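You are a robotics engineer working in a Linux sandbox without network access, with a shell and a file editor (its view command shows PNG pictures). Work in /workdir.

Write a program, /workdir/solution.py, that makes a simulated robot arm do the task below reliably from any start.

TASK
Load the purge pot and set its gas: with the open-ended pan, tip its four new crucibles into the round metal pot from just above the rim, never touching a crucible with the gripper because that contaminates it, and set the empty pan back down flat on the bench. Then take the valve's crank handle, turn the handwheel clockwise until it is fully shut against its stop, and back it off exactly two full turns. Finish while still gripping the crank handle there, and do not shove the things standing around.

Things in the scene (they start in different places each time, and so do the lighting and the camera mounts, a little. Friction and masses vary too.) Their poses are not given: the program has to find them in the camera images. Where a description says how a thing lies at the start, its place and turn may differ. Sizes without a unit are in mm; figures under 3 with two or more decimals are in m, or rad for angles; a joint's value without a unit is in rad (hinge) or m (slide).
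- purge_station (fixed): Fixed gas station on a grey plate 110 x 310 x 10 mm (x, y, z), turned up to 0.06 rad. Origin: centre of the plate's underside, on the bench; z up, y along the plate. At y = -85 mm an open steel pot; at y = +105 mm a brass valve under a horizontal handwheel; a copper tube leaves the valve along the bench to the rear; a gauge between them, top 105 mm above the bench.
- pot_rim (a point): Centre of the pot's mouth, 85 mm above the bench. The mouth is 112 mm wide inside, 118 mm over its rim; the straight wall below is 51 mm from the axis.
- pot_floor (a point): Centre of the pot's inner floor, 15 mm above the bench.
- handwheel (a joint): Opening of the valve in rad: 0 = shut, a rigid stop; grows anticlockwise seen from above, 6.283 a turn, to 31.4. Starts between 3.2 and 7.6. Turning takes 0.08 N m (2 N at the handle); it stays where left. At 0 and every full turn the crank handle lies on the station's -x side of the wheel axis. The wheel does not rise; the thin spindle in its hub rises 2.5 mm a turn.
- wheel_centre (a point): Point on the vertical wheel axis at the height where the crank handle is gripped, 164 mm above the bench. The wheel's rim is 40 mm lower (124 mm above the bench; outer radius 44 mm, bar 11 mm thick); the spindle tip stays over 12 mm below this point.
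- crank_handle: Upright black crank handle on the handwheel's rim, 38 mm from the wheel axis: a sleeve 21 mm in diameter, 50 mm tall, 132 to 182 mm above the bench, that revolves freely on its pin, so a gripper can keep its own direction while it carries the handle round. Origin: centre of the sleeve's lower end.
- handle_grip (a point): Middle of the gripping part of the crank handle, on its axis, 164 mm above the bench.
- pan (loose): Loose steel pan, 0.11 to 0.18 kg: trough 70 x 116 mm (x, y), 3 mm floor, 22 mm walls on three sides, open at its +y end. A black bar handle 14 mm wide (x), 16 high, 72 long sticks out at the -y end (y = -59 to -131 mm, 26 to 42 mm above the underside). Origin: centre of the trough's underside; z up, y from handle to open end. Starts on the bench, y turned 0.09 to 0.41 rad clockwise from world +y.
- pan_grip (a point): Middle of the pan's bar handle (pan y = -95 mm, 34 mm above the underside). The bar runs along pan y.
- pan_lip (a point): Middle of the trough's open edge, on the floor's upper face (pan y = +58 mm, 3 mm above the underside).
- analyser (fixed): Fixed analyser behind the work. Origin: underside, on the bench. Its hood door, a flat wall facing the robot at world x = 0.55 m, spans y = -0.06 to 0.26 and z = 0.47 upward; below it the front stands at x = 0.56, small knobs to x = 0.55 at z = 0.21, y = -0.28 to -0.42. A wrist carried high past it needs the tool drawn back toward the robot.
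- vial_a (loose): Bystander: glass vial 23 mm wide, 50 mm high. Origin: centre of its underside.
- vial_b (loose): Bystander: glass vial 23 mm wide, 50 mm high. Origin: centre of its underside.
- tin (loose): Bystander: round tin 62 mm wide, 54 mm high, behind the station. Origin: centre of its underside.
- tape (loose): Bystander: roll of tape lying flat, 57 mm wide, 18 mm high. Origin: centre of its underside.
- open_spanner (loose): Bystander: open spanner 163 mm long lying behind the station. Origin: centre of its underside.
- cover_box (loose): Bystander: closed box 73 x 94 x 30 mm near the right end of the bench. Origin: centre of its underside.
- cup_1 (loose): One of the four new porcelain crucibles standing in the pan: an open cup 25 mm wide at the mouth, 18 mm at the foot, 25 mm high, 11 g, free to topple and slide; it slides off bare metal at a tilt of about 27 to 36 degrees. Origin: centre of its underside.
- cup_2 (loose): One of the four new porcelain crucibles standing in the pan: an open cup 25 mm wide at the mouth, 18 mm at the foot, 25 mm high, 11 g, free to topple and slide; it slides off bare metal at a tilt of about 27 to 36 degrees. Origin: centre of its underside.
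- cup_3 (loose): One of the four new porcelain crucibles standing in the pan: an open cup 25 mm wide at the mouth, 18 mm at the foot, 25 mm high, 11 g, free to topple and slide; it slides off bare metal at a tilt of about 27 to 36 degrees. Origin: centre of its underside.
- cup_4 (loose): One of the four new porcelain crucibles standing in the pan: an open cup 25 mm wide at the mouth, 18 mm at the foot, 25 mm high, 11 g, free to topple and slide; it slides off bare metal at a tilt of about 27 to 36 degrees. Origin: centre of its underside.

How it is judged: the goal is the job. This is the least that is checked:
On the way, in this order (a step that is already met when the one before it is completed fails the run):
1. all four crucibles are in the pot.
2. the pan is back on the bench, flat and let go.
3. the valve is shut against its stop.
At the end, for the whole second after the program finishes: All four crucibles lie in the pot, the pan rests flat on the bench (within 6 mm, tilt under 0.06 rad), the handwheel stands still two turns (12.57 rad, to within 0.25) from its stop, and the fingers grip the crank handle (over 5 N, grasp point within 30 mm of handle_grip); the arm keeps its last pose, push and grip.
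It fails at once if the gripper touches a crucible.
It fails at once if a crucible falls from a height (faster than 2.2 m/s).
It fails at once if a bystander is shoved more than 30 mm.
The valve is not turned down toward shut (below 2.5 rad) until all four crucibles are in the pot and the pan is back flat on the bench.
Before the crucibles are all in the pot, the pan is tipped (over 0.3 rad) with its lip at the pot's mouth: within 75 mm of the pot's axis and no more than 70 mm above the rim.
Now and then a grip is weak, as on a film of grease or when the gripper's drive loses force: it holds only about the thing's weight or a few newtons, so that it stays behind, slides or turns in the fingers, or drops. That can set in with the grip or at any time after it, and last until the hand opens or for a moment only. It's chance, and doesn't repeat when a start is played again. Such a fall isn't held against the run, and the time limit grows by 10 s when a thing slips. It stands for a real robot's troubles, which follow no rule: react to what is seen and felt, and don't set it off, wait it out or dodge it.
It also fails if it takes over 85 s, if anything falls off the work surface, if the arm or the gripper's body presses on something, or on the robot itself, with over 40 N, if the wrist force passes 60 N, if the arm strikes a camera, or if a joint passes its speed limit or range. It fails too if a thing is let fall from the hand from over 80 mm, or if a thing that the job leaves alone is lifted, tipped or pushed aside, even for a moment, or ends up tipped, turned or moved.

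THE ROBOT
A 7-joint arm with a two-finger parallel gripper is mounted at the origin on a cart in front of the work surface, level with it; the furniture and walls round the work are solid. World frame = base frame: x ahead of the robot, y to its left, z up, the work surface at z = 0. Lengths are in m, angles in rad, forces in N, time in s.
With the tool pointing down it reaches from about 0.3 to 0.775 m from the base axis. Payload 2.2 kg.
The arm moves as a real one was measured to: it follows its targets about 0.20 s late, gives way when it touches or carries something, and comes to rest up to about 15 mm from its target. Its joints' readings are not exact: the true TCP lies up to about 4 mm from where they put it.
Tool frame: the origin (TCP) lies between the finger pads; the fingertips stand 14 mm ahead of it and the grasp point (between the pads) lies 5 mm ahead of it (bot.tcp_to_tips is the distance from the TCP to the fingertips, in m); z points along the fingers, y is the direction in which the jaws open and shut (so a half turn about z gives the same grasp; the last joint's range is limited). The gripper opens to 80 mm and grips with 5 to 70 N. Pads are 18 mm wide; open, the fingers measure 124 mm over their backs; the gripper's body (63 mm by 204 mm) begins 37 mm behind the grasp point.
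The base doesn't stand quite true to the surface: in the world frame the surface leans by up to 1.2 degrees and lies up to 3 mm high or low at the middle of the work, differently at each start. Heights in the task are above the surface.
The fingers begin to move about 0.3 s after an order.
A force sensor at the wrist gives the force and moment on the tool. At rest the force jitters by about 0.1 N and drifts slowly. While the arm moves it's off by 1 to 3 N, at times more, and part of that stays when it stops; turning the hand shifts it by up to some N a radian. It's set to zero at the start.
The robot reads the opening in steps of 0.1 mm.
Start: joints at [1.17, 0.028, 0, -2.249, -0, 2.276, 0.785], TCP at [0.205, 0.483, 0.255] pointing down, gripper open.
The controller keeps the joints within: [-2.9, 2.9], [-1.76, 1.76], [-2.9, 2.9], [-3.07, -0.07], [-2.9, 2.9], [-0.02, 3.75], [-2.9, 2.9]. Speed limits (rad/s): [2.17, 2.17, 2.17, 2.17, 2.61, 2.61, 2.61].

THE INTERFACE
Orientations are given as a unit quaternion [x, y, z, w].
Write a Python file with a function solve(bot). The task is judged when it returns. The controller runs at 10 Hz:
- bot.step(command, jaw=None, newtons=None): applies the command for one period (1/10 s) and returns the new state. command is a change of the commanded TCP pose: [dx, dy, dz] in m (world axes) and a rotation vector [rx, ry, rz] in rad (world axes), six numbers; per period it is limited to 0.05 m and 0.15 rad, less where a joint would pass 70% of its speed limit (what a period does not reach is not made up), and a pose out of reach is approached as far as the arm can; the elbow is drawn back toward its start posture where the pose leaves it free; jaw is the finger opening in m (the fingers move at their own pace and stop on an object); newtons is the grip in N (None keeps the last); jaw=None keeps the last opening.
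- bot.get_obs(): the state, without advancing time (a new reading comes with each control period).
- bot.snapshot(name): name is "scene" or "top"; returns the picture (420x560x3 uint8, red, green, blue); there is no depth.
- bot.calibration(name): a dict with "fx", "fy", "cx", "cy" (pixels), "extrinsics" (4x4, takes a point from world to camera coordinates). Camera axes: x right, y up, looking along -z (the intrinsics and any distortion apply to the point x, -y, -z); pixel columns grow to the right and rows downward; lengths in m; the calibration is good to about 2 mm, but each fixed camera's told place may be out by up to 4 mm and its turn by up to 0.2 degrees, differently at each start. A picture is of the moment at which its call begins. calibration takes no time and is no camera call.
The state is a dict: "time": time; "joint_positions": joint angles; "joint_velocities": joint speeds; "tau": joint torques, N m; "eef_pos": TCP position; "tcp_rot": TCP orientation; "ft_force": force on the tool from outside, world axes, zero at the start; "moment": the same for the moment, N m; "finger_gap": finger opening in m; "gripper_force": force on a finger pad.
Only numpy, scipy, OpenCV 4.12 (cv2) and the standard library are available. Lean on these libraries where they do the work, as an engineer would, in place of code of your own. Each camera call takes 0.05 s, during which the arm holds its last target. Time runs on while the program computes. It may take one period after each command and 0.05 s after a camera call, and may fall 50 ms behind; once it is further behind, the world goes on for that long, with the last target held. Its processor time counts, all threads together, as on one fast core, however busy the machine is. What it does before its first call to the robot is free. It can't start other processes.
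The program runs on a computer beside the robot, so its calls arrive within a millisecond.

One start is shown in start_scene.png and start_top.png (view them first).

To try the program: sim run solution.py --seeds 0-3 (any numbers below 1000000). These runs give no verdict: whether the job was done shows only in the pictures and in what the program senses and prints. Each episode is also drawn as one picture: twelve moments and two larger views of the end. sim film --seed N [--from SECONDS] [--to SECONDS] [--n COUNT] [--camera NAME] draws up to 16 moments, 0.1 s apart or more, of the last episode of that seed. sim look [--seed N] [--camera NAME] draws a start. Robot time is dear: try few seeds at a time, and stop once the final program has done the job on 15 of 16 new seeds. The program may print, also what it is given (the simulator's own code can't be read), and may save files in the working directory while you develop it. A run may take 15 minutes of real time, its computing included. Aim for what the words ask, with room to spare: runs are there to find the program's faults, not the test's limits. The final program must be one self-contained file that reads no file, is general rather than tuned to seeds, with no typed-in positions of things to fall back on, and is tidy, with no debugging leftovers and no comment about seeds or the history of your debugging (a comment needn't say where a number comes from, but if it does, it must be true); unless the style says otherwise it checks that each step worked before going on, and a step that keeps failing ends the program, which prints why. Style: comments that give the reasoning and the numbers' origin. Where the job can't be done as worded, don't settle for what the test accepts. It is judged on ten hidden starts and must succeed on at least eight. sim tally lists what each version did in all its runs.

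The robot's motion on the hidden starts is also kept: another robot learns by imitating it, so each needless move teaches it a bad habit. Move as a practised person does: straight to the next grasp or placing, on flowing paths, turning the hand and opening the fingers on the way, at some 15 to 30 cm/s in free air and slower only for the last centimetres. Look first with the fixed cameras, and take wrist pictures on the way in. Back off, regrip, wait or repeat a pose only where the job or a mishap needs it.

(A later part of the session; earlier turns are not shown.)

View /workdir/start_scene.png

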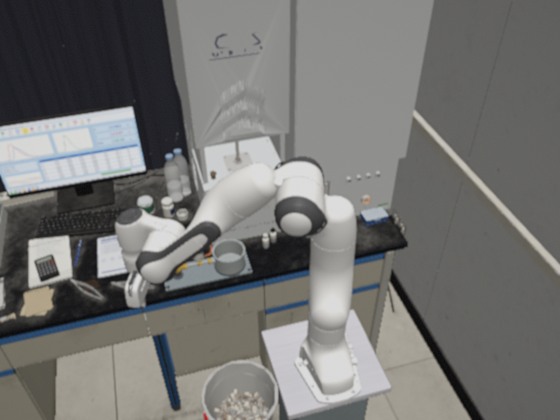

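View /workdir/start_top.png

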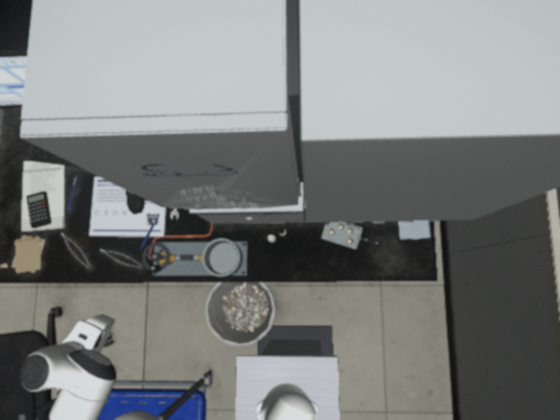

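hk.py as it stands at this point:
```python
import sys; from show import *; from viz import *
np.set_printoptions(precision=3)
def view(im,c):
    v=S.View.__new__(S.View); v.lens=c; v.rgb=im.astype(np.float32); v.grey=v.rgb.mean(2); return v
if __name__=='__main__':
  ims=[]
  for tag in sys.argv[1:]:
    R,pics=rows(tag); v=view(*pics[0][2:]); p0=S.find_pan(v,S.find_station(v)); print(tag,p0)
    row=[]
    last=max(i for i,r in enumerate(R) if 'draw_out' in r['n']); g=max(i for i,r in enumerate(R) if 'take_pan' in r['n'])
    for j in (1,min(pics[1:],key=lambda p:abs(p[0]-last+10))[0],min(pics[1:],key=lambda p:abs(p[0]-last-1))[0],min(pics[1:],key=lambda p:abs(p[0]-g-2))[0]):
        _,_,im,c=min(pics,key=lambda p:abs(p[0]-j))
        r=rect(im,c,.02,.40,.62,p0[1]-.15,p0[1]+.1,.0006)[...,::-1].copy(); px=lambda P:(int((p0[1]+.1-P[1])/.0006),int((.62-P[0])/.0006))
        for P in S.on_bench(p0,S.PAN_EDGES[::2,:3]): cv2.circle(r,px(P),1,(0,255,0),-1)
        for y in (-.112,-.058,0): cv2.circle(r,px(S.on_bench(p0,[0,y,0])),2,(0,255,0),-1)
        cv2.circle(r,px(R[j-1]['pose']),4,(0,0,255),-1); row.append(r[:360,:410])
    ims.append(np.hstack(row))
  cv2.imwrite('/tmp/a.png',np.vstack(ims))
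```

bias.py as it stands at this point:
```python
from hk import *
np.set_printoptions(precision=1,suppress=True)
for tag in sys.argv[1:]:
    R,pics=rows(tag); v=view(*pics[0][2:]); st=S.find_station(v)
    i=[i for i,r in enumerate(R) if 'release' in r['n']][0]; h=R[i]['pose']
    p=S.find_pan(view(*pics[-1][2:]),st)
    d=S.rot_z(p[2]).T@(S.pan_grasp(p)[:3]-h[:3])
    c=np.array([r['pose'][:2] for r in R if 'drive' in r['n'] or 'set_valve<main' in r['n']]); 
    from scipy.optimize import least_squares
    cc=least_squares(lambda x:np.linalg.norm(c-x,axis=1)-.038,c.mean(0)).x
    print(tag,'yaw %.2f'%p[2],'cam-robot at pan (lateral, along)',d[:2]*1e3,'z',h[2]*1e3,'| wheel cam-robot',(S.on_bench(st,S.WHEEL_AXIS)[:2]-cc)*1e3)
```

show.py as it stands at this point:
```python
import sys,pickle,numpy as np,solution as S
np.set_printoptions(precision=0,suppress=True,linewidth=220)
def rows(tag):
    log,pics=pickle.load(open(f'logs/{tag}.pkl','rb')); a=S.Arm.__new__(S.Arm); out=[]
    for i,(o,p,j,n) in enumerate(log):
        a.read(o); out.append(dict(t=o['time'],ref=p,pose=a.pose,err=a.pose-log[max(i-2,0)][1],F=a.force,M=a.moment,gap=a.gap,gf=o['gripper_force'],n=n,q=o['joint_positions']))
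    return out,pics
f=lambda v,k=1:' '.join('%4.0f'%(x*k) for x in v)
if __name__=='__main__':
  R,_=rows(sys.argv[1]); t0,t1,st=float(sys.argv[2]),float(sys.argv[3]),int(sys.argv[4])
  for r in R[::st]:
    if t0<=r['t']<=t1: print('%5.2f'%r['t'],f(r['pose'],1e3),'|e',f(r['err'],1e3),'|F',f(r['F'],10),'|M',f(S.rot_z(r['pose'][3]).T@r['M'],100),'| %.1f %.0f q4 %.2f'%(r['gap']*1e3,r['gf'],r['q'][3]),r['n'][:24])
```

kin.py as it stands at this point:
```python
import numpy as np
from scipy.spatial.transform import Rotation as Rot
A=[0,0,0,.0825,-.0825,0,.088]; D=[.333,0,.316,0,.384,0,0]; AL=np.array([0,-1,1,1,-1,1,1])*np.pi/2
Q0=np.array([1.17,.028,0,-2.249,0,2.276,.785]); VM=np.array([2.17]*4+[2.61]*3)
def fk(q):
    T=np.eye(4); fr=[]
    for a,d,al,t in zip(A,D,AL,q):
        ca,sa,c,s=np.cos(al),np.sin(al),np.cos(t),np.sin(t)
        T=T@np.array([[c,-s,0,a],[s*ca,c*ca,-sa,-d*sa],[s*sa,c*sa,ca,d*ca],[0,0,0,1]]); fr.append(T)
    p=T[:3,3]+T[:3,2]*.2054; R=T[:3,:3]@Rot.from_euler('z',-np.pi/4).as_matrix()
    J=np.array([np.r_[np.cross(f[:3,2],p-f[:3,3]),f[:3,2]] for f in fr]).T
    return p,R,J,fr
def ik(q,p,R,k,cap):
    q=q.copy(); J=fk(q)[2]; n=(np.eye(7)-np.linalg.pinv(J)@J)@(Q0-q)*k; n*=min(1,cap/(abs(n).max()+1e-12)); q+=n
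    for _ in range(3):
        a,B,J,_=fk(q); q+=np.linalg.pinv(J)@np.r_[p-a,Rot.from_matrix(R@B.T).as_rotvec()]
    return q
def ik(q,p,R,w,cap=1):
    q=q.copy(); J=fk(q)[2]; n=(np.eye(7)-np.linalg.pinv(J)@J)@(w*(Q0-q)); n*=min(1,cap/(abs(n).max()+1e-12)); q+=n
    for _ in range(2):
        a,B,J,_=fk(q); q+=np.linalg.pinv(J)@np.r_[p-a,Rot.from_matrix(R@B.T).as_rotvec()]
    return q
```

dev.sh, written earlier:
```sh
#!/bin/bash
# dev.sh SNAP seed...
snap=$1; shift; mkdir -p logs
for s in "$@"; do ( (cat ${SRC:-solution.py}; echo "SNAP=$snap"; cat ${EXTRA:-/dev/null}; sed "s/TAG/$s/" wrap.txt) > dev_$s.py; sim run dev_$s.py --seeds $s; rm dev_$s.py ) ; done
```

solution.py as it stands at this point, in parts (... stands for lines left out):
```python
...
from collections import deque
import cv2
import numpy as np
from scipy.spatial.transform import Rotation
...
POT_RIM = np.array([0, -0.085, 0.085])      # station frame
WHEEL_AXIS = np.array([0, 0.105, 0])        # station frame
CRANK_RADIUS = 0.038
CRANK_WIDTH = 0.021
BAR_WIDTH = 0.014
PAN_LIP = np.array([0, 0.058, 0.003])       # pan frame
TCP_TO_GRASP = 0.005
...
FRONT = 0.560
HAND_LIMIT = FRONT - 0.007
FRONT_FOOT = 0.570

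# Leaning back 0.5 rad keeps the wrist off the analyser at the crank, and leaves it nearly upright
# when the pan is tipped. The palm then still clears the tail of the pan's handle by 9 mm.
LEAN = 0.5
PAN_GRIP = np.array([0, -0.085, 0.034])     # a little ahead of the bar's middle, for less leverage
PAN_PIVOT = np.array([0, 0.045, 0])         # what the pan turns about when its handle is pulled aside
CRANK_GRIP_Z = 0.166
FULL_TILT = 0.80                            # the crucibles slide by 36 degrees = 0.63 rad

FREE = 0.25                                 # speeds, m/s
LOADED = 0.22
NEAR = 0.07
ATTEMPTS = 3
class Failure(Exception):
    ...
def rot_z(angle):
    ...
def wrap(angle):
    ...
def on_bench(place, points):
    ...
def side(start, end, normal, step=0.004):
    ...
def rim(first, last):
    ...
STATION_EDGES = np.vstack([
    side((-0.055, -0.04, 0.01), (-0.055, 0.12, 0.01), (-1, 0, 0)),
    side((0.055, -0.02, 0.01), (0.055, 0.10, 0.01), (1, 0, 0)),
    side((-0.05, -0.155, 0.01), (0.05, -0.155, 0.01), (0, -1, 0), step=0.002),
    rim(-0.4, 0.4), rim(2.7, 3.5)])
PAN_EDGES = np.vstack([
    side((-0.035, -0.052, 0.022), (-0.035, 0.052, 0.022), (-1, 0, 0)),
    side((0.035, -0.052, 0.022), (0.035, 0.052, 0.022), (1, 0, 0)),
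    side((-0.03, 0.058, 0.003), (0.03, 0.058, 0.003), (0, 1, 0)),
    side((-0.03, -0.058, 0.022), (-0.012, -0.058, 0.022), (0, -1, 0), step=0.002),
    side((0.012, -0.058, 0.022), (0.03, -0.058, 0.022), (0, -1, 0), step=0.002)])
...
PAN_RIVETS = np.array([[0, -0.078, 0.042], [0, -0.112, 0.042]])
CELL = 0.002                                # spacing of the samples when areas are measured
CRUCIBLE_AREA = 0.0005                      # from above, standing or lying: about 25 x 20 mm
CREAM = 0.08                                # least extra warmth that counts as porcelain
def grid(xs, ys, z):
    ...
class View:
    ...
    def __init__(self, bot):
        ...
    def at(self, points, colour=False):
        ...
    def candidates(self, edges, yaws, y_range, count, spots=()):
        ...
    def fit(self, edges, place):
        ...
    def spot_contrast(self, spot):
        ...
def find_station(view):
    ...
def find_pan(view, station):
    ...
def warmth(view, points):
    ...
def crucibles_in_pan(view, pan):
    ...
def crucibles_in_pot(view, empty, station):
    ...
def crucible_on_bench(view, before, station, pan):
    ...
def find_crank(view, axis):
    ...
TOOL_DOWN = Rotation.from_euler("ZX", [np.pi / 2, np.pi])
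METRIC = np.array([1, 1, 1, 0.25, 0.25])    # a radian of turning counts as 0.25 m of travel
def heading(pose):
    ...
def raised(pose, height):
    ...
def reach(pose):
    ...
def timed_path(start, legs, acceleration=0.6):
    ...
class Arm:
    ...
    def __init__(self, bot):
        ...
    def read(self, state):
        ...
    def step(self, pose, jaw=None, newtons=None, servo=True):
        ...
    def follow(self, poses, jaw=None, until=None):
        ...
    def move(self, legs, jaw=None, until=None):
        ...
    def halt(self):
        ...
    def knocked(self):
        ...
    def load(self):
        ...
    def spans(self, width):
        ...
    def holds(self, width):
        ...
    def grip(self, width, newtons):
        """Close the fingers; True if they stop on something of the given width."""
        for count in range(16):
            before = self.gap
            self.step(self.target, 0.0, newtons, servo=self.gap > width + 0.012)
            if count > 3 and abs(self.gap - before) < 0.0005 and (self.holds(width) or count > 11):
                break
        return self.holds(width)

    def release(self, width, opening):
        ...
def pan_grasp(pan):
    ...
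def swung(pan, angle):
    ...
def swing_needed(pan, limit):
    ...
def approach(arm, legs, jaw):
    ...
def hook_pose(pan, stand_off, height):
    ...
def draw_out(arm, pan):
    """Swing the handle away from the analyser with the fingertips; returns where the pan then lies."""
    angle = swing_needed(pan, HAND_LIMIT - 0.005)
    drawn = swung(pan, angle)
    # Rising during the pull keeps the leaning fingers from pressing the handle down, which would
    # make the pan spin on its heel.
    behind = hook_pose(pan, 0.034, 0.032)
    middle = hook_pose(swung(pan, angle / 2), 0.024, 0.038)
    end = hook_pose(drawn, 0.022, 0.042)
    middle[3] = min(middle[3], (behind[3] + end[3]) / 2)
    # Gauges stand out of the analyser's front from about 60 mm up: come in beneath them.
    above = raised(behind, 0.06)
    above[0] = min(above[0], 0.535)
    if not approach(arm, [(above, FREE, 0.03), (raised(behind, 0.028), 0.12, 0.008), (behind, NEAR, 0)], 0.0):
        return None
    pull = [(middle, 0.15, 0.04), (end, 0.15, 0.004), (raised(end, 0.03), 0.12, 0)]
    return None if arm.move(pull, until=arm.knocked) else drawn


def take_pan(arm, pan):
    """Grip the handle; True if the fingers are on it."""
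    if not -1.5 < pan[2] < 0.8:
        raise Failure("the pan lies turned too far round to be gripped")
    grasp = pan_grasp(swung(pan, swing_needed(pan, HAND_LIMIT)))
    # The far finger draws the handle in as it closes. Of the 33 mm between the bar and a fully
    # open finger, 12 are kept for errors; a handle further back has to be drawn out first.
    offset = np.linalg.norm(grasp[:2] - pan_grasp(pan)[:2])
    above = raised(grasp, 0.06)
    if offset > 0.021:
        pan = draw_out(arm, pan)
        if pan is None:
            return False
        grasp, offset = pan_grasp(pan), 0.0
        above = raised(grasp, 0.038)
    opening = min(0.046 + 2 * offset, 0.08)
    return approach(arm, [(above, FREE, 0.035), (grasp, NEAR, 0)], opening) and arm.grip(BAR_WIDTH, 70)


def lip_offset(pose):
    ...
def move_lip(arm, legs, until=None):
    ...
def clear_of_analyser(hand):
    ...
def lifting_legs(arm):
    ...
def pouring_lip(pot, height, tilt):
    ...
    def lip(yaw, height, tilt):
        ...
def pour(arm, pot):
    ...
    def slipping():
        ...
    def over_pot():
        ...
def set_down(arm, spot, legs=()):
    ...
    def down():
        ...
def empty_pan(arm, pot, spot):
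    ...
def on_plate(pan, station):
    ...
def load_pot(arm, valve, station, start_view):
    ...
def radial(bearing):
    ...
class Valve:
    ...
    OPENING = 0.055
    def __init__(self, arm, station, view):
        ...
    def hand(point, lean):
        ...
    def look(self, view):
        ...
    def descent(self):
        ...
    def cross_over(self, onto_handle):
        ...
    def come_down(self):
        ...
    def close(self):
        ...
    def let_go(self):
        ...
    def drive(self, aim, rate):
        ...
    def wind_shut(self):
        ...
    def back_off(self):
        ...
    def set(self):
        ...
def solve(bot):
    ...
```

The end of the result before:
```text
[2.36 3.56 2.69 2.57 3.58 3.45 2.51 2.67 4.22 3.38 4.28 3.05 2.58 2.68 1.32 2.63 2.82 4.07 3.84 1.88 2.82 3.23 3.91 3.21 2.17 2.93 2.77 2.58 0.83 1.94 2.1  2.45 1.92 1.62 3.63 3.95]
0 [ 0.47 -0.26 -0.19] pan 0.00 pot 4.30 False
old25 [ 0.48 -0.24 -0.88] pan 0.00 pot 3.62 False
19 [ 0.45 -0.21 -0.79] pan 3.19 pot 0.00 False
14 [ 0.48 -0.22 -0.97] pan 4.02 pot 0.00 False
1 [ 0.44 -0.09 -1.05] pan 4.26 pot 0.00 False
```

```bash
cd /workdir; ./dev.sh 6 1 19 14; python3 hk.py 19 14 1
```

View /tmp/a.png

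```text
seed 1: ran (33.87 s, 0.22 s of it while the program computed)
  peaks (forces smoothed over 0.04 s; joint_speed as a share of its limit): {'wrist_N': 11.32, 'joint_speed': 0.66}
  printed:
    DBG [ 0.48333512 -0.0777239  -0.45078101] 0.0 5.104 21.375
    DBG stop -0.017852506441868865 9.461642752216752
    DBG end 0.038686665549700905
    The pot is loaded and the valve stands two turns open.
seed 1 drawn, picture: /workdir/pics/film_49_1.png
1 run
seed 19: ran (35.61 s, 0.21 s of it while the program computed)
  peaks (forces smoothed over 0.04 s; joint_speed as a share of its limit): {'wrist_N': 11.16, 'joint_speed': 0.59}
  printed:
    DBG [ 0.48361366 -0.1898781  -0.66939256] 0.0 4.231999999999999 22.8917
    DBG stop -0.018453086928189144 8.77839849109252
    DBG end 0.0039626279612310356
    The pot is loaded and the valve stands two turns open.
seed 19 drawn, picture: /workdir/pics/film_50_19.png
1 run
seed 14: ran (36.33 s, 0.18 s of it while the program computed)
  peaks (forces smoothed over 0.04 s; joint_speed as a share of its limit): {'wrist_N': 10.49, 'joint_speed': 0.6}
  printed:
    DBG [ 0.4828122  -0.18817141 -0.95389017] 0.0 4.4079999999999995 23.1167
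    DBG stop -0.013219316519400337 10.377401892643192
    DBG end -0.007877349810051726
    The pot is loaded and the valve stands two turns open.
seed 14 drawn, picture: /workdir/pics/film_51_14.png
1 run
19 [ 0.541 -0.2   -0.024]
14 [ 0.564 -0.206 -0.542]
1 [ 0.497 -0.078 -0.221]
```

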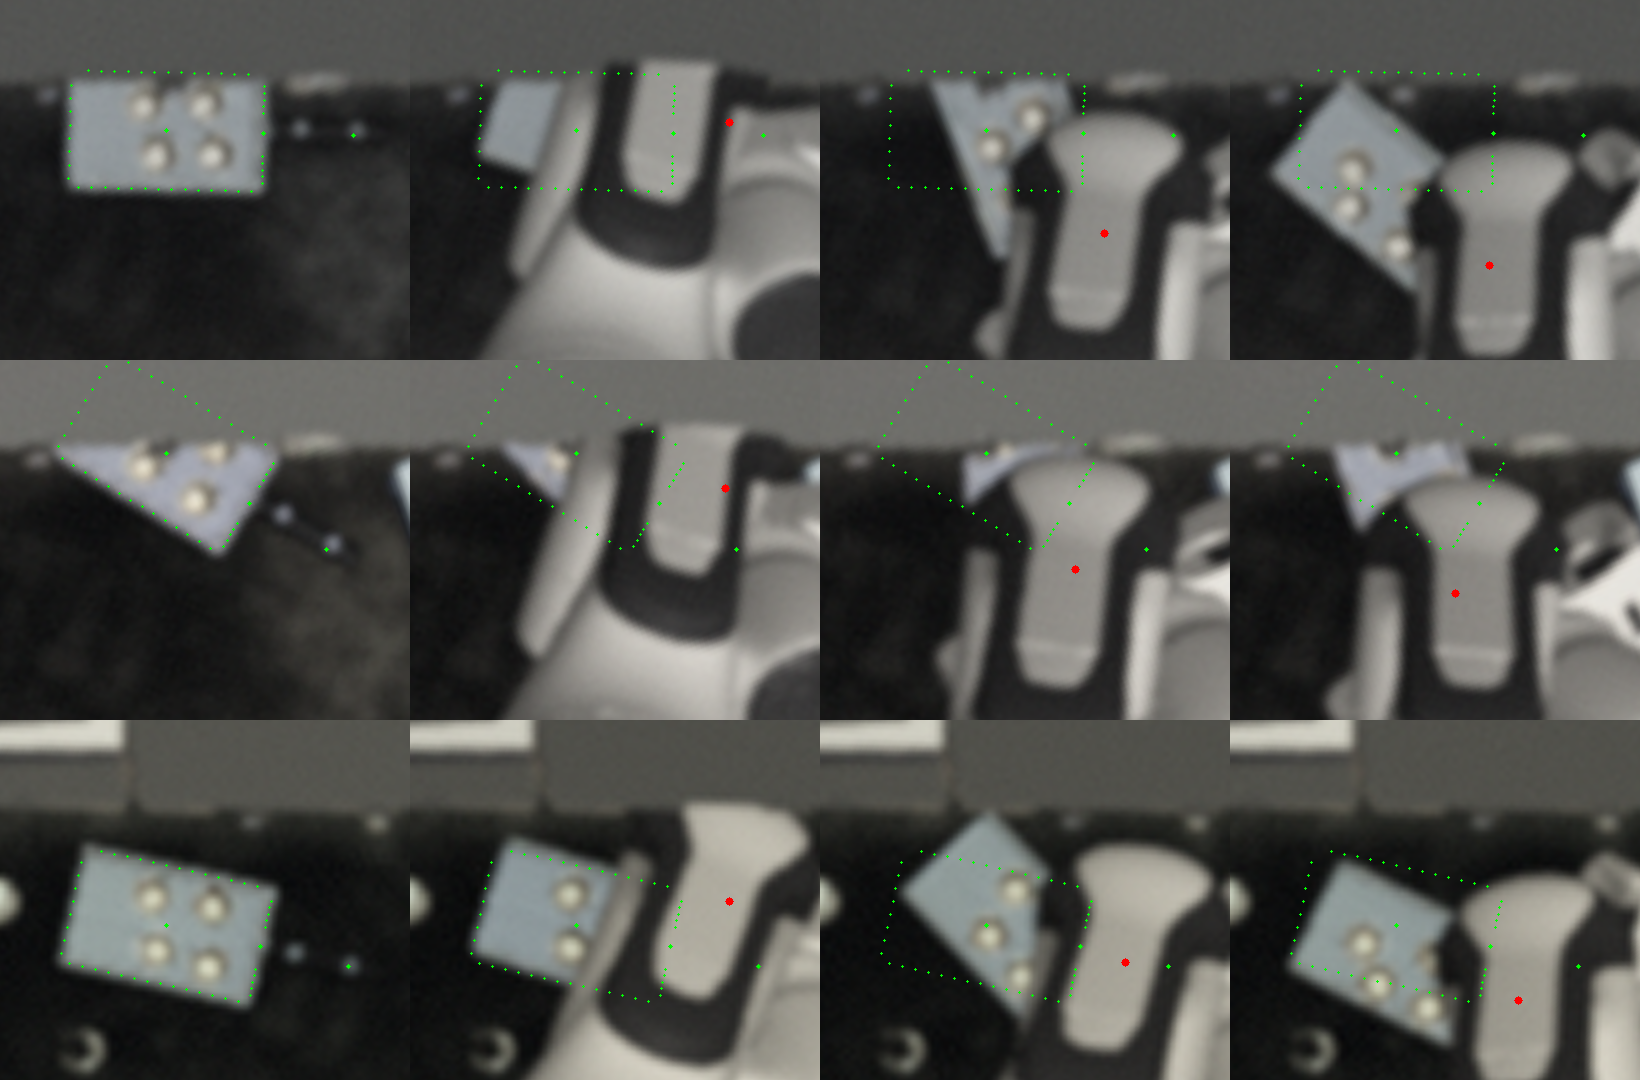

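```bash
cd /workdir; python3 bias.py 1 19 14; python3 show.py 1 4.3 8.4 1; cat > hk2.py <<'E'
from hk import *
np.set_printoptions(precision=3,suppress=True)
for tag in sys.argv[1:]:
    R,pics=rows(tag); v=view(*pics[0][2:]); p0=S.find_pan(v,S.find_station(v))
    idx=[i for i,r in enumerate(R) if 'draw_out' in r['n']]; last=idx[-1]
    e=min((R[i]['pose'] for i in idx[-8:]),key=lambda p:p[0])
    _,_,im,c=min(pics[1:],key=lambda p:abs(p[0]-last-3)); w=view(im,c)
    best=max((w.fit(S.PAN_EDGES,S.swung(p0,a)+[dx,dy,0]) for a in np.arange(.1,1.3,.08) for dx in np.arange(-.02,.05,.008) for dy in np.arange(-.04,.02,.008)),key=lambda f:f[1]*np.mean(S.on_bench(f[0],S.PAN_EDGES[:,:3])[:,0]<.558))
    p=best[0]; loc=lambda P:S.rot_z(p[2]).T@(np.append(P[:2],0)-np.append(p[:2],0))
    g=R[max(i for i,r in enumerate(R) if 'take_pan' in r['n'])]['ref']
    print(tag,p0,'->',p,round(best[1],2),'hook end in pan frame',loc(e)[:2],'hand yaw %.2f'%e[3],'grasp in pan frame',loc(g)[:2],'yaw %.2f'%g[3])
E
python3 hk2.py 1 19 14
```

```text
1 yaw -0.45 cam-robot at pan (lateral, along) [-5.1 -8.6] z 34.56976607192837 | wheel cam-robot [-5.8  2.4]
19 yaw -0.67 cam-robot at pan (lateral, along) [-1.9 -3.2] z 35.61308277547913 | wheel cam-robot [-4.5  4.1]
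14 yaw -0.95 cam-robot at pan (lateral, along) [-3.6  2.3] z 37.6051367348368 | wheel cam-robot [-1.3  1. ]
 4.38  510 -169   66 -1317  493 |e   -1   -1   -0    4   -7 |F   -2   -7    7 |M   -1   -4   -2 | 0.5 0 q4 -2.28 move<approach<draw_out
 4.47  512 -165   57 -1316  495 |e    1    3    1    5   -5 |F   -5    0    0 |M    1    3    0 | 0.5 0 q4 -2.26 move<approach<draw_out
 4.58  513 -161   50 -1315  497 |e    2    7    1    6   -3 |F    4    3    6 |M    3    5    2 | 0.5 0 q4 -2.25 move<approach<draw_out
 4.67  513 -161   42 -1314  497 |e    2    7    0    6   -3 |F   -1   -2   -6 |M    2    6    2 | 0.5 0 q4 -2.24 move<approach<draw_out
 4.83  513 -165   34 -1316  496 |e    2    3   -1    5   -4 |F   -1    9   21 |M   30   15    2 | 0.5 1 q4 -2.22 move<draw_out<take_pan
 4.92  514 -167   33 -1312  496 |e    2    0    1    9   -4 |F   -2    3    2 |M   16    7   -1 | 0.5 0 q4 -2.22 move<draw_out<take_pan
 5.03  514 -168   32 -1300  500 |e    3   -1    0    9   -0 |F    0    3   13 |M   20   10    1 | 0.5 0 q4 -2.21 move<draw_out<take_pan
 5.12  514 -168   32 -1276  507 |e    7   -1   -1    2    7 |F    2    8   32 |M   38   16    3 | 0.5 1 q4 -2.21 move<draw_out<take_pan
 5.22  514 -168   32 -1234  510 |e   12   -2   -3   -9   10 |F   13   10   37 |M   57    1   -6 | 0.5 2 q4 -2.22 move<draw_out<take_pan
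 5.33  511 -169   31 -1184  509 |e   14   -3   -4  -13    9 |F    4    0   34 |M   51    0   -5 | 0.5 1 q4 -2.23 move<draw_out<take_pan
 5.47  501 -169   31 -1109  503 |e    9   -4   -6    5    3 |F    4   -0   19 |M   31    4   -5 | 0.5 1 q4 -2.26 move<draw_out<take_pan
 5.58  494 -169   31 -1062  499 |e    6   -5   -7   -4   -1 |F   11   -2    2 |M    9   -3   -4 | 0.5 0 q4 -2.28 move<draw_out<take_pan
 5.67  486 -167   31 -1013  495 |e    3   -3   -8  -11   -5 |F    0    2   -4 |M    1    1   -0 | 0.5 0 q4 -2.30 move<draw_out<take_pan
 5.78  481 -164   33 -958  494 |e    2   -2   -7  -13   -6 |F   -4    4   -7 |M   -0    1    1 | 0.5 0 q4 -2.31 move<draw_out<take_pan
 5.88  477 -162   35 -905  495 |e    2   -0   -6  -17   -5 |F   -2   -0   -4 |M   -0    1    2 | 0.5 0 q4 -2.33 move<draw_out<take_pan
 5.97  475 -161   38 -866  498 |e    2   -0   -3  -21   -2 |F  -14   -3   -7 |M   -0    2    2 | 0.5 0 q4 -2.33 move<draw_out<take_pan
 6.12  473 -161   44 -830  500 |e    2   -1    1   -6    0 |F   -2    3   -6 |M   -2    3    1 | 0.5 0 q4 -2.34 move<draw_out<take_pan
 6.22  473 -162   49 -808  501 |e    2   -1    0   12    1 |F   -5    8   -3 |M   -3    3    3 | 0.5 0 q4 -2.35 move<draw_out<take_pan
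 6.33  472 -162   56 -797  502 |e    1   -1   -4   24    2 |F   -7   -2   -9 |M   -2    2    3 | 0.5 0 q4 -2.36 move<draw_out<take_pan
 6.42  473 -162   63 -797  504 |e    2   -1   -6   24    4 |F    5    5    2 |M    1   -0   -0 | 0.5 0 q4 -2.37 move<approach<take_pan
 6.53  472 -161   69 -796  505 |e    1   -0   -3   24    5 |F    1   -4    1 |M    1    0   -2 | 0.5 0 q4 -2.38 move<approach<take_pan
 6.62  471 -159   72 -783  504 |e    0    1   -0   26    4 |F    2   -0   -2 |M    1    2   -1 | 0.5 0 q4 -2.39 move<approach<take_pan
 6.78  467 -157   74 -744  504 |e   -2    2    2   33    4 |F   -5    1   -3 |M   -0    2   -1 | 11.3 0 q4 -2.40 move<approach<take_pan
 6.88  464 -156   74 -713  502 |e   -2    2    2   10    2 |F    5   -2   -0 |M   -1    3   -1 | 21.1 0 q4 -2.40 move<approach<take_pan
 6.97  461 -154   73 -661  501 |e   -1    2    1  -15    1 |F   -5    4    1 |M   -1    2    0 | 31.1 0 q4 -2.40 move<approach<take_pan
 7.08  458 -153   72 -599  502 |e    0    1    0  -36    2 |F   -0    1    5 |M   -1    2    3 | 41.1 0 q4 -2.40 move<approach<take_pan
 7.17  454 -152   71 -541  504 |e    0    1    3  -38    4 |F   -6    3   -2 |M    0    2    2 | 45.4 0 q4 -2.40 move<approach<take_pan
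 7.28  452 -151   68 -494  504 |e   -1    1    6  -28    4 |F    4  -10    1 |M    3    2    2 | 45.9 0 q4 -2.40 move<approach<take_pan
 7.42  446 -148   58 -454  505 |e   -5    3    6   -9    5 |F   -2   -2   -1 |M   -1    2    1 | 46.0 0 q4 -2.40 move<approach<take_pan
 7.53  443 -146   50 -444  508 |e   -8    5    7   -4    8 |F   -9   -4   -4 |M   -1    6    4 | 46.0 0 q4 -2.40 move<approach<take_pan
 7.62  442 -145   44 -442  511 |e   -9    6    7   -1   11 |F   -8    1   -7 |M   -2    8    3 | 46.0 0 q4 -2.39 grip<take_pan<load_pot
 7.72  444 -146   40 -443  511 |e   -7    5    6   -2   11 |F    1   -2    0 |M   -2    4    2 | 46.0 0 q4 -2.38 grip<take_pan<load_pot
 7.83  447 -148   37 -443  509 |e   -4    3    3   -3    9 |F   -6    7    6 |M   -2    1    2 | 46.0 0 q4 -2.37 grip<take_pan<load_pot
 7.92  450 -150   36 -444  508 |e   -2    2    2   -3    8 |F   -2   -5    1 |M   -3    0   -0 | 39.8 0 q4 -2.36 grip<take_pan<load_pot
 8.07  451 -150   34 -443  507 |e   -0    1    0   -3    7 |F   -6    2    3 |M   -3   11    7 | 25.3 0 q4 -2.35 grip<take_pan<load_pot
 8.18  451 -151   35 -442  506 |e    0    0    1   -1    6 |F    6   -0  -10 |M  -14   -7   -8 | 15.5 5 q4 -2.35 grip<take_pan<load_pot
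 8.28  452 -151   35 -438  507 |e    0    1    1    3    7 |F  -12    0   24 |M   22   32   13 | 13.6 70 q4 -2.35 grip<take_pan<load_pot
 8.38  452 -151   35 -436  509 |e    0    1    1    5    9 |F   -4    1   -2 |M   -4   11    3 | 13.6 70 q4 -2.35 grip<take_pan<load_pot
1 [ 0.497 -0.078 -0.221] -> [ 0.5   -0.091 -0.814] 0.64 hook end in pan frame [ 0.032 -0.069] hand yaw -0.80 grasp in pan frame [ 0.01  -0.077] yaw -0.44
19 [ 0.541 -0.2   -0.024] -> [ 0.511 -0.237 -0.265] 0.39 hook end in pan frame [-0.021 -0.04 ] hand yaw -0.93 grasp in pan frame [-0.043 -0.031] yaw -0.67
14 [ 0.564 -0.206 -0.542] -> [ 0.546 -0.241 -0.549] 0.55 hook end in pan frame [-0.034 -0.044] hand yaw -1.09 grasp in pan frame [-0.055 -0.035] yaw -0.96
```

```bash
cd /workdir; python3 - <<'E'
s=open('solution.py').read()
s=s.replace("np.array([0, 0.045, 0])  ","np.array([0, 0.010, 0])  ")
s=s.replace('''    behind = hook_pose(pan, 0.034, 0.032)
    middle = hook_pose(swung(pan, angle / 2), 0.024, 0.038)
    end = hook_pose(drawn, 0.022, 0.042)
''','''    behind = hook_pose(pan, 0.038, 0.035)
    middle = hook_pose(swung(pan, angle / 3), 0.026, 0.043)
    end = hook_pose(drawn, 0.025, 0.045)
''').replace("middle[3] = min(middle[3], (behind[3] + end[3]) / 2)","middle[3] = min(middle[3], (2 * behind[3] + end[3]) / 3)").replace("[(middle, 0.15, 0.04)","[(middle, 0.15, 0.02)")
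s=s.replace('''    opening = min(0.046 + 2 * offset, 0.08)
    return approach(arm, [(above, FREE, 0.035), (grasp, NEAR, 0)], opening) and arm.grip(BAR_WIDTH, 70)
''','''    opening = min(0.05 + 2 * offset, 0.08)
    if not approach(arm, [(above, FREE, 0.035), (grasp, NEAR, 0)], opening):
        return False
    # The pads square the pan up over the last millimetres: gently, or the crucibles are thrown about.
    for gap in [0.024] * round((opening - 0.024) / 0.01) + [0.021, 0.019, 0.017, 0.015]:
        arm.step(grasp, gap)
    return arm.grip(BAR_WIDTH, 70)
''')
s=s.replace('''            if count > 3 and abs(self.gap - before) < 0.0005 and (self.holds(width) or count > 11):''','''            if abs(self.gap - before) < 0.0005 and (self.holds(width) or count > 11):''')
open('solution.py','w').write(s)
E
./dev.sh 6 12 24 13; python3 hk.py 12 24 13; python3 hk2.py 12 24 13; python3 bias.py 12 24 13; python3 show.py 24 4.6 10 2
```

View /tmp/a.png

```text
seed 12: ran (33.55 s, 0.2 s of it while the program computed)
  peaks (forces smoothed over 0.04 s; joint_speed as a share of its limit): {'wrist_N': 11.01, 'joint_speed': 0.69}
  printed:
    DBG [ 0.48611409 -0.06877058 -0.57493572] 0.0 3.3759999999999994 20.7083
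    DBG stop -0.00833343817030796 9.758682419544472
    DBG end 0.03419037651067747
    The pot is loaded and the valve stands two turns open.
seed 12 drawn, picture: /workdir/pics/film_52_12.png
1 run
seed 24: ran (36.11 s, 0.16 s of it while the program computed)
  peaks (forces smoothed over 0.04 s; joint_speed as a share of its limit): {'wrist_N': 12.95, 'joint_speed': 0.69}
  printed:
    DBG [ 0.48036194 -0.12949375 -0.78700727] 0.0 3.6079999999999997 21.1583
    DBG stop 0.12347493409383681 10.611301946702511
    DBG end -0.008722694874004233
    The pot is loaded and the valve stands two turns open.
seed 24 drawn, picture: /workdir/pics/film_53_24.png
1 run
seed 13: ran (34.92 s, 0.17 s of it while the program computed)
  peaks (forces smoothed over 0.04 s; joint_speed as a share of its limit): {'wrist_N': 11.41, 'joint_speed': 0.63}
  printed:
    DBG [ 0.48448043 -0.13824062 -0.30507998] 0.0 3.8399999999999994 22.6417
    DBG stop 0.014423972074123714 9.6580922506837
    DBG end 0.0058846395407865515
    The pot is loaded and the valve stands two turns open.
seed 13 drawn, picture: /workdir/pics/film_54_13.png
1 run
12 [ 0.505 -0.068 -0.216]
24 [ 0.533 -0.132 -0.163]
13 [ 0.48  -0.135  0.305]
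12 [ 0.505 -0.068 -0.216] -> [ 0.499 -0.071 -0.574] 0.61 hook end in pan frame [ 0.026 -0.081] hand yaw -0.92 grasp in pan frame [-0.   -0.08] yaw -0.57
24 [ 0.533 -0.132 -0.163] -> [ 0.523 -0.144 -0.797] 0.53 hook end in pan frame [ 0.021 -0.073] hand yaw -1.01 grasp in pan frame [-0.006 -0.071] yaw -0.78
13 [ 0.48  -0.135  0.305] -> [ 0.477 -0.141 -0.307] 0.68 hook end in pan frame [ 0.02  -0.083] hand yaw -0.85 grasp in pan frame [-0.005 -0.08 ] yaw -0.32
12 yaw -0.57 cam-robot at pan (lateral, along) [-2.  -4.1] z 35.06955810157179 | wheel cam-robot [-0.3 -0.8]
24 yaw -0.79 cam-robot at pan (lateral, along) [-3.9 -3.6] z 36.535009300412476 | wheel cam-robot [1.6 5.4]
13 yaw -0.30 cam-robot at pan (lateral, along) [ 7.5 -2.2] z 33.47248956512033 | wheel cam-robot [-2.7  2.1]
 4.81  557 -217   63 -1565  498 |e    3    5   -5    6   -2 |F   -0    6   -5 |M    1    3    1 | 0.5 0 q4 -2.10 move<approach<draw_out
 5.01  558 -222   49 -1569  498 |e    1    1   -3    1   -2 |F    6    6    2 |M   -1    2    0 | 0.5 0 q4 -2.06 move<approach<draw_out
 5.21  558 -222   39 -1570  500 |e    1    0    1    1   -0 |F   -2    4   -3 |M   -1    3   -0 | 0.5 0 q4 -2.04 move<draw_out<take_pan
 5.46  556 -222   34 -1548  499 |e    1    0   -1   15   -1 |F   -1    9   -2 |M    2    5    1 | 0.5 0 q4 -2.04 move<draw_out<take_pan
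 5.66  550 -224   31 -1501  494 |e   10   -3   -8    2   -6 |F   11    4    3 |M   20    4    1 | 0.5 1 q4 -2.05 move<draw_out<take_pan
 5.86  534 -223   33 -1429  501 |e   12   -4  -10  -19    1 |F    8   20   -7 |M    2    2    0 | 0.5 0 q4 -2.10 move<draw_out<take_pan
 6.11  513 -220   41 -1300  506 |e    2   -4   -2    2    6 |F    1   -6   -2 |M   -0   -2   -2 | 0.5 0 q4 -2.19 move<draw_out<take_pan
 6.31  503 -214   45 -1203  504 |e    2   -1    1  -10    4 |F    1    2   -5 |M    2   -1   -2 | 0.5 0 q4 -2.23 move<draw_out<take_pan
 6.51  495 -208   44 -1100  499 |e    3    1   -0  -16   -1 |F   -3    6    3 |M    6    3    3 | 0.5 0 q4 -2.26 move<draw_out<take_pan
 6.76  487 -210   47 -1035  499 |e    1   -2    1  -10   -1 |F   -7    6   -4 |M   -4    3   -1 | 0.5 0 q4 -2.28 move<draw_out<take_pan
 6.96  486 -211   60 -1001  503 |e    1   -3   -4   22    3 |F   -4   -3    1 |M   -2    2   -0 | 0.5 0 q4 -2.29 move<draw_out<take_pan
 7.16  487 -208   74 -998  506 |e    1   -1   -1   25    6 |F    6   -7   -3 |M    3    0   -1 | 0.5 0 q4 -2.31 move<approach<take_pan
 7.41  481 -201   77 -959  502 |e   -2    3    2   26    2 |F   -6   -1   -3 |M    0    3   -1 | 11.3 0 q4 -2.34 move<approach<take_pan
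 7.61  474 -196   73 -904  500 |e   -1    1    1  -26    0 |F   -3   -7    3 |M   -0    2    1 | 31.1 0 q4 -2.35 move<approach<take_pan
 7.81  468 -191   67 -831  503 |e   -2    0    7  -30    3 |F  -10    7    6 |M    0    3    0 | 48.6 0 q4 -2.36 move<approach<take_pan
 8.06  459 -185   48 -784  501 |e   -9    5    5   -1    1 |F   -2    3   11 |M   -5    7    2 | 49.9 0 q4 -2.36 move<approach<take_pan
 8.26  460 -185   38 -780  504 |e   -8    5    4    2    4 |F   -6    1    2 |M   -4    6    1 | 49.9 0 q4 -2.34 take_pan<load_pot
 8.46  466 -189   36 -781  504 |e   -2    1    2    2    4 |F   -2    3   -0 |M   -0   -0   -2 | 43.8 0 q4 -2.32 take_pan<load_pot
 8.71  468 -189   36 -781  503 |e   -0    1    2    1    3 |F   -2   -1   -0 |M    1    1   -2 | 23.1 0 q4 -2.32 take_pan<load_pot
 8.91  468 -189   36 -783  504 |e    0    0    2   -1    4 |F    1   -2    0 |M    1   -4   -2 | 19.1 0 q4 -2.32 grip<take_pan<load_pot
 9.11  468 -190   36 -786  506 |e    0    0    2   -3    6 |F   -1    0    2 |M   -1   -2   -5 | 15.4 2 q4 -2.32 grip<take_pan<load_pot
 9.36  469 -190   36 -788  509 |e    1    0    2   -5    9 |F   -8    2    3 |M   -3    8    5 | 13.6 54 q4 -2.32 grip<take_pan<load_pot
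 9.56  469 -190   36 -788  509 |e    1    0    2   -5    9 |F   -1    5   -4 |M   -2    8    4 | 13.6 52 q4 -2.32 move_lip<pour<empty_pan
 9.76  465 -191   36 -787  511 |e    8   -1   -4   -3    9 |F    7   -4   12 |M   24   -9   -8 | 13.6 52 q4 -2.33 move_lip<pour<empty_pan
```

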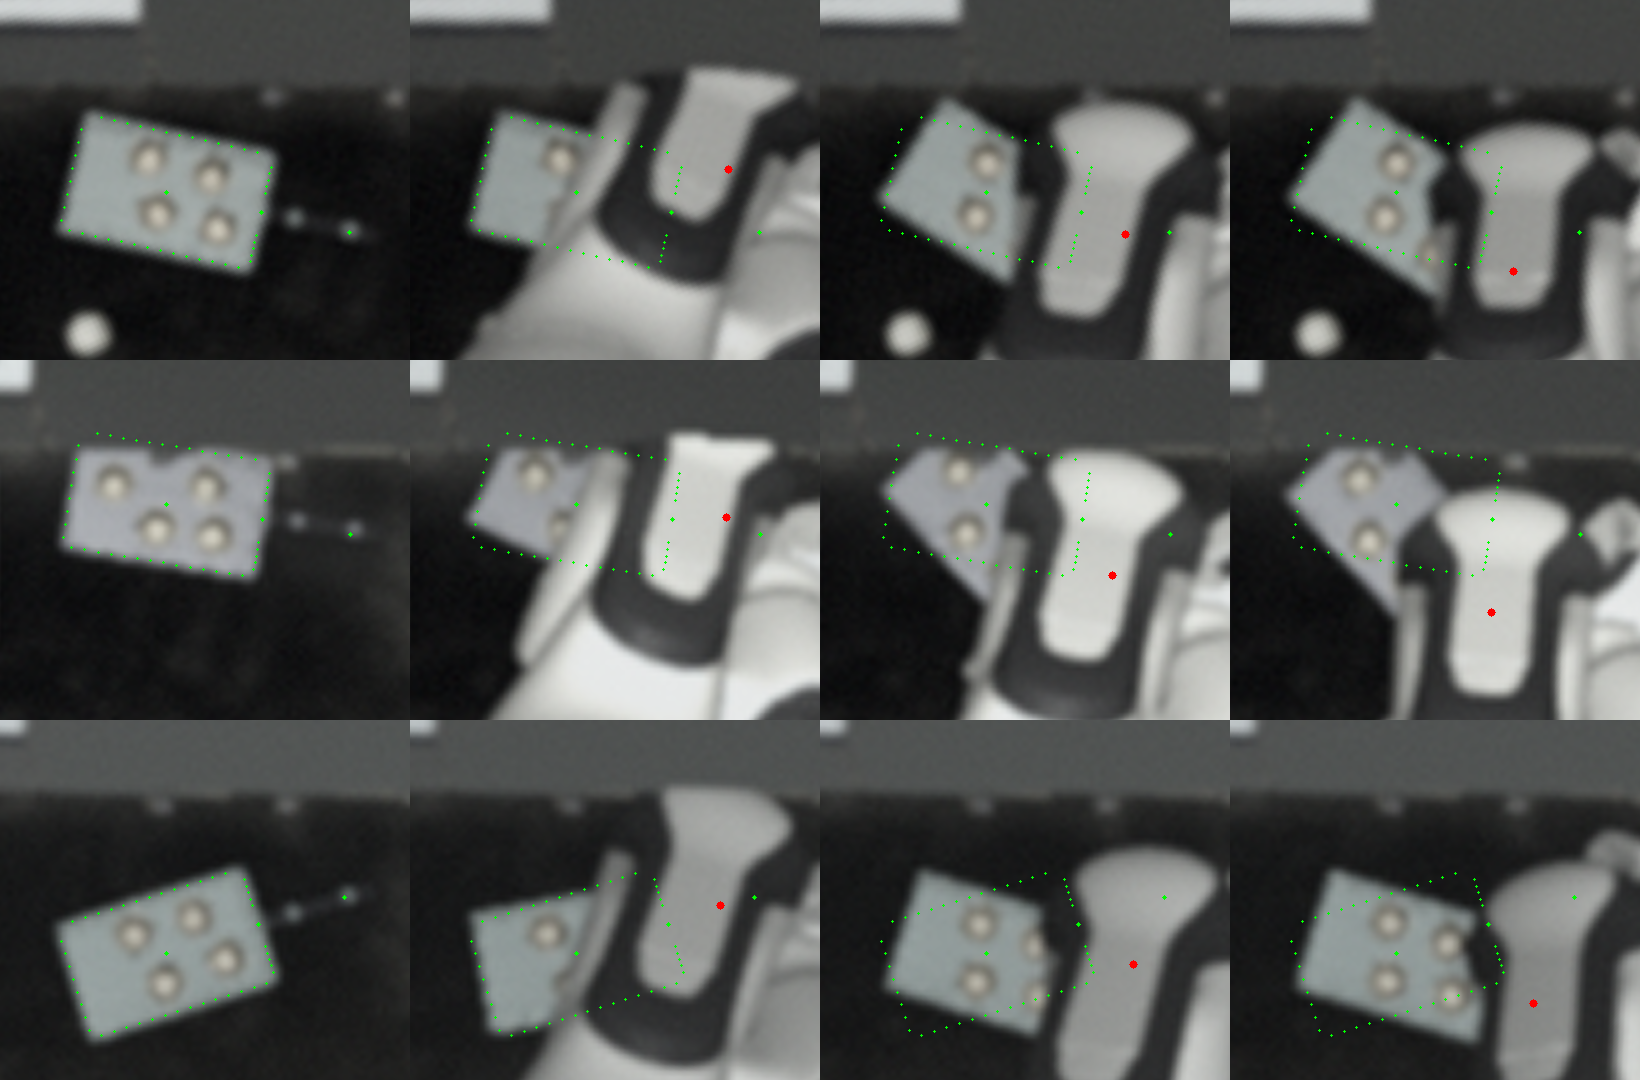

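```bash
cd /workdir; cat > peaks.py <<'E'
from show import *; from kin import VM
np.set_printoptions(precision=2)
for tag in sys.argv[1:]:
    log,_=pickle.load(open(f'logs/{tag}.pkl','rb')); R,_=rows(tag); v=np.array([abs(l[0]['joint_velocities'])/VM for l in log])
    i,j=np.unravel_index(v.argmax(),v.shape)
    lo=[(-(S.heading(r['pose']).inv().apply(r['M']))[0],r['t']) for k,r in enumerate(R) if '<pour' in r['n'] and r['pose'][4]>.48 and r['pose'][2]>[x for x in R if '<pour' in x['n']][0]['pose'][2]+.006]
    rc=[(S.reach(r['pose']),r['t']) for r in R]
    fr=[(np.linalg.norm(r['F']),r['t']) for r in R if r['n'].startswith('move')]
    print(tag,'v %.2f j%d t %.1f %s'%(v[i,j],j+1,R[i]['t'],R[i]['n'][:28]),'| q3 %.2f q4 %.2f'%(max(abs(r['q'][2]) for r in R),min(r['q'][3] for r in R)),'| min load %.2f@%.1f'%min(lo),'reach %.3f@%.1f'%max(rc),'F free %.1f@%.1f'%max(fr),'gf',min(r['gf'] for r in R if '<pour' in r['n'] or 'drive' in r['n']))
E
python3 peaks.py 12 24 13 1 19 14; python3 show.py 13 16.6 19.6 1
```

```text
12 v 0.69 j7 t 18.3 move<cross_over<load_pot | q3 0.49 q4 -2.69 | min load 0.20@10.7 reach 0.554@5.3 F free 3.2@9.4 gf 49.97686207294464
24 v 0.69 j7 t 19.0 move<cross_over<load_pot | q3 0.59 q4 -2.83 | min load 0.16@11.3 reach 0.569@5.6 F free 5.6@16.8 gf 49.80405143578537
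13 v 0.62 j7 t 20.2 move<cross_over<load_pot | q3 0.61 q4 -2.81 | min load 0.26@11.9 reach 0.562@18.7 F free 3.7@11.1 gf 49.91164848958988
1 v 0.66 j7 t 19.0 move<cross_over<load_pot | q3 0.48 q4 -2.74 | min load 0.16@10.7 reach 0.560@17.6 F free 8.8@16.4 gf 49.976128935813904
19 v 0.58 j7 t 20.3 move<cross_over<load_pot | q3 0.54 q4 -2.68 | min load 0.20@12.1 reach 0.571@5.8 F free 4.3@5.9 gf 49.85368686611764
14 v 0.60 j7 t 20.3 move<cross_over<load_pot | q3 0.63 q4 -2.81 | min load 0.24@12.0 reach 0.565@5.9 F free 5.0@5.8 gf 49.99986290931702
16.69  448 -220  100 -299  501 |e   -2   -3   -5   -5   -7 |F    5   -9   -7 |M  -36    1    2 | 13.6 70 q4 -2.25 move_lip<set_down<empty_
16.79  449 -214   86 -293  513 |e   -0    4   -1    0    4 |F   14    2  -23 |M  -24    2    3 | 13.6 70 q4 -2.24 move_lip<set_down<empty_
16.89  451 -209   73 -288  516 |e    1    8    2    5    7 |F   15    4  -20 |M  -22    1    2 | 13.6 70 q4 -2.23 move_lip<set_down<empty_
16.99  452 -209   61 -287  513 |e    2    8    2    7    4 |F    4    5  -17 |M  -26    2    2 | 13.6 70 q4 -2.23 move_lip<set_down<empty_
17.14  451 -214   50 -290  510 |e    1    4   -3    4    1 |F    0    0  -25 |M  -32    3    3 | 13.6 70 q4 -2.22 move_lip<set_down<empty_
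17.24  450 -217   46 -292  510 |e    0   -0   -3    1    1 |F   -3    2  -11 |M  -32    3    1 | 13.6 70 q4 -2.21 move_lip<set_down<empty_
17.34  450 -219   43 -293  512 |e    0   -2   -2   -0    3 |F    7   -2  -19 |M  -32    4    1 | 13.6 70 q4 -2.21 move_lip<set_down<empty_
17.44  450 -219   41 -294  514 |e    1   -2    0   -0    5 |F   -0   -4  -15 |M  -29    3    2 | 13.6 70 q4 -2.21 move_lip<set_down<empty_
17.54  451 -218   39 -293  514 |e    2   -0    2    0    5 |F    2   -7  -14 |M  -28    1    2 | 13.6 70 q4 -2.21 move_lip<set_down<empty_
17.64  452 -216   36 -293  513 |e    2    1    3    1    4 |F   -0   -6    6 |M   17    7    0 | 13.6 70 q4 -2.21 move_lip<set_down<empty_
17.79  453 -215   33 -295  520 |e    3    2    4   -1   11 |F  -20   -0   52 |M   97   72   41 | 13.6 70 q4 -2.21 release<set_down<empty_p
17.89  453 -215   34 -295  525 |e    4    2    9   -2   16 |F   -8   -3   11 |M   29   26   16 | 13.6 70 q4 -2.21 release<set_down<empty_p
17.99  455 -215   35 -294  528 |e    3    1   -1   -1   15 |F   -1   -1   -9 |M   -9    9    6 | 13.6 70 q4 -2.20 release<set_down<empty_p
18.09  456 -214   35 -293  530 |e    4    1   -1   -0   17 |F    2   -2    4 |M   -1    1    2 | 19.8 0 q4 -2.20 release<set_down<empty_p
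18.19  457 -214   35 -292  532 |e    5    2   -0    0   19 |F    5   -4   -1 |M   -2    2    2 | 29.3 0 q4 -2.20 move<cross_over<load_pot
18.29  458 -215   36 -290  531 |e    6    1   -0    3   18 |F    1    2   -3 |M    1    1    0 | 38.0 0 q4 -2.20 move<cross_over<load_pot
18.44  457 -217   37 -280  523 |e    5   -1   -1   13   12 |F    3    8  -10 |M   -0    4    3 | 42.0 0 q4 -2.20 move<cross_over<load_pot
18.54  458 -220   42 -278  512 |e    7   -4   -5   15   10 |F    2    0  -18 |M   -6    4    2 | 50.9 0 q4 -2.20 move<cross_over<load_pot
18.64  460 -222   52 -280  495 |e   10   -6   -8   13    6 |F    9  -12   -3 |M   -7   -0    1 | 54.5 0 q4 -2.21 move<cross_over<load_pot
18.74  461 -224   69 -286  473 |e   12   -8  -11    7    4 |F   -1   -9   -4 |M   -9   -2   -0 | 54.9 0 q4 -2.22 move<cross_over<load_pot
18.84  460 -222   89 -298  454 |e   13   -8   -9    0    5 |F   -0  -18   -7 |M   -8   -1    0 | 55.0 0 q4 -2.25 move<cross_over<load_pot
18.94  459 -215  111 -315  436 |e   13   -7   -5   -2    8 |F   16  -12   -4 |M   -8   -3   -1 | 55.0 0 q4 -2.29 move<cross_over<load_pot
19.09  455 -193  137 -348  419 |e    9    5    8  -11   10 |F    6    0   23 |M    4    0    2 | 55.0 0 q4 -2.35 move<cross_over<load_pot
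19.19  452 -177  147 -378  410 |e    5    7    8   -6   19 |F    0    5   14 |M    1    3    3 | 55.0 0 q4 -2.39 move<cross_over<load_pot
19.29  450 -161  151 -416  391 |e    2    4    5    3   17 |F    9    1   27 |M   -2    2    4 | 55.0 0 q4 -2.43 move<cross_over<load_pot
19.39  449 -144  150 -461  367 |e   -0    1    1    9    9 |F    3   10    7 |M   -6    2    3 | 55.0 0 q4 -2.47 move<cross_over<load_pot
19.49  450 -125  150 -512  345 |e   -1    0   -4    8    2 |F   -3  -12    7 |M   -8    2    2 | 55.0 0 q4 -2.51 move<cross_over<load_pot
19.59  453 -103  152 -565  326 |e    1    2   -5    5   -1 |F    4   -6   -8 |M   -3    1    1 | 55.0 0 q4 -2.54 move<cross_over<load_pot
```

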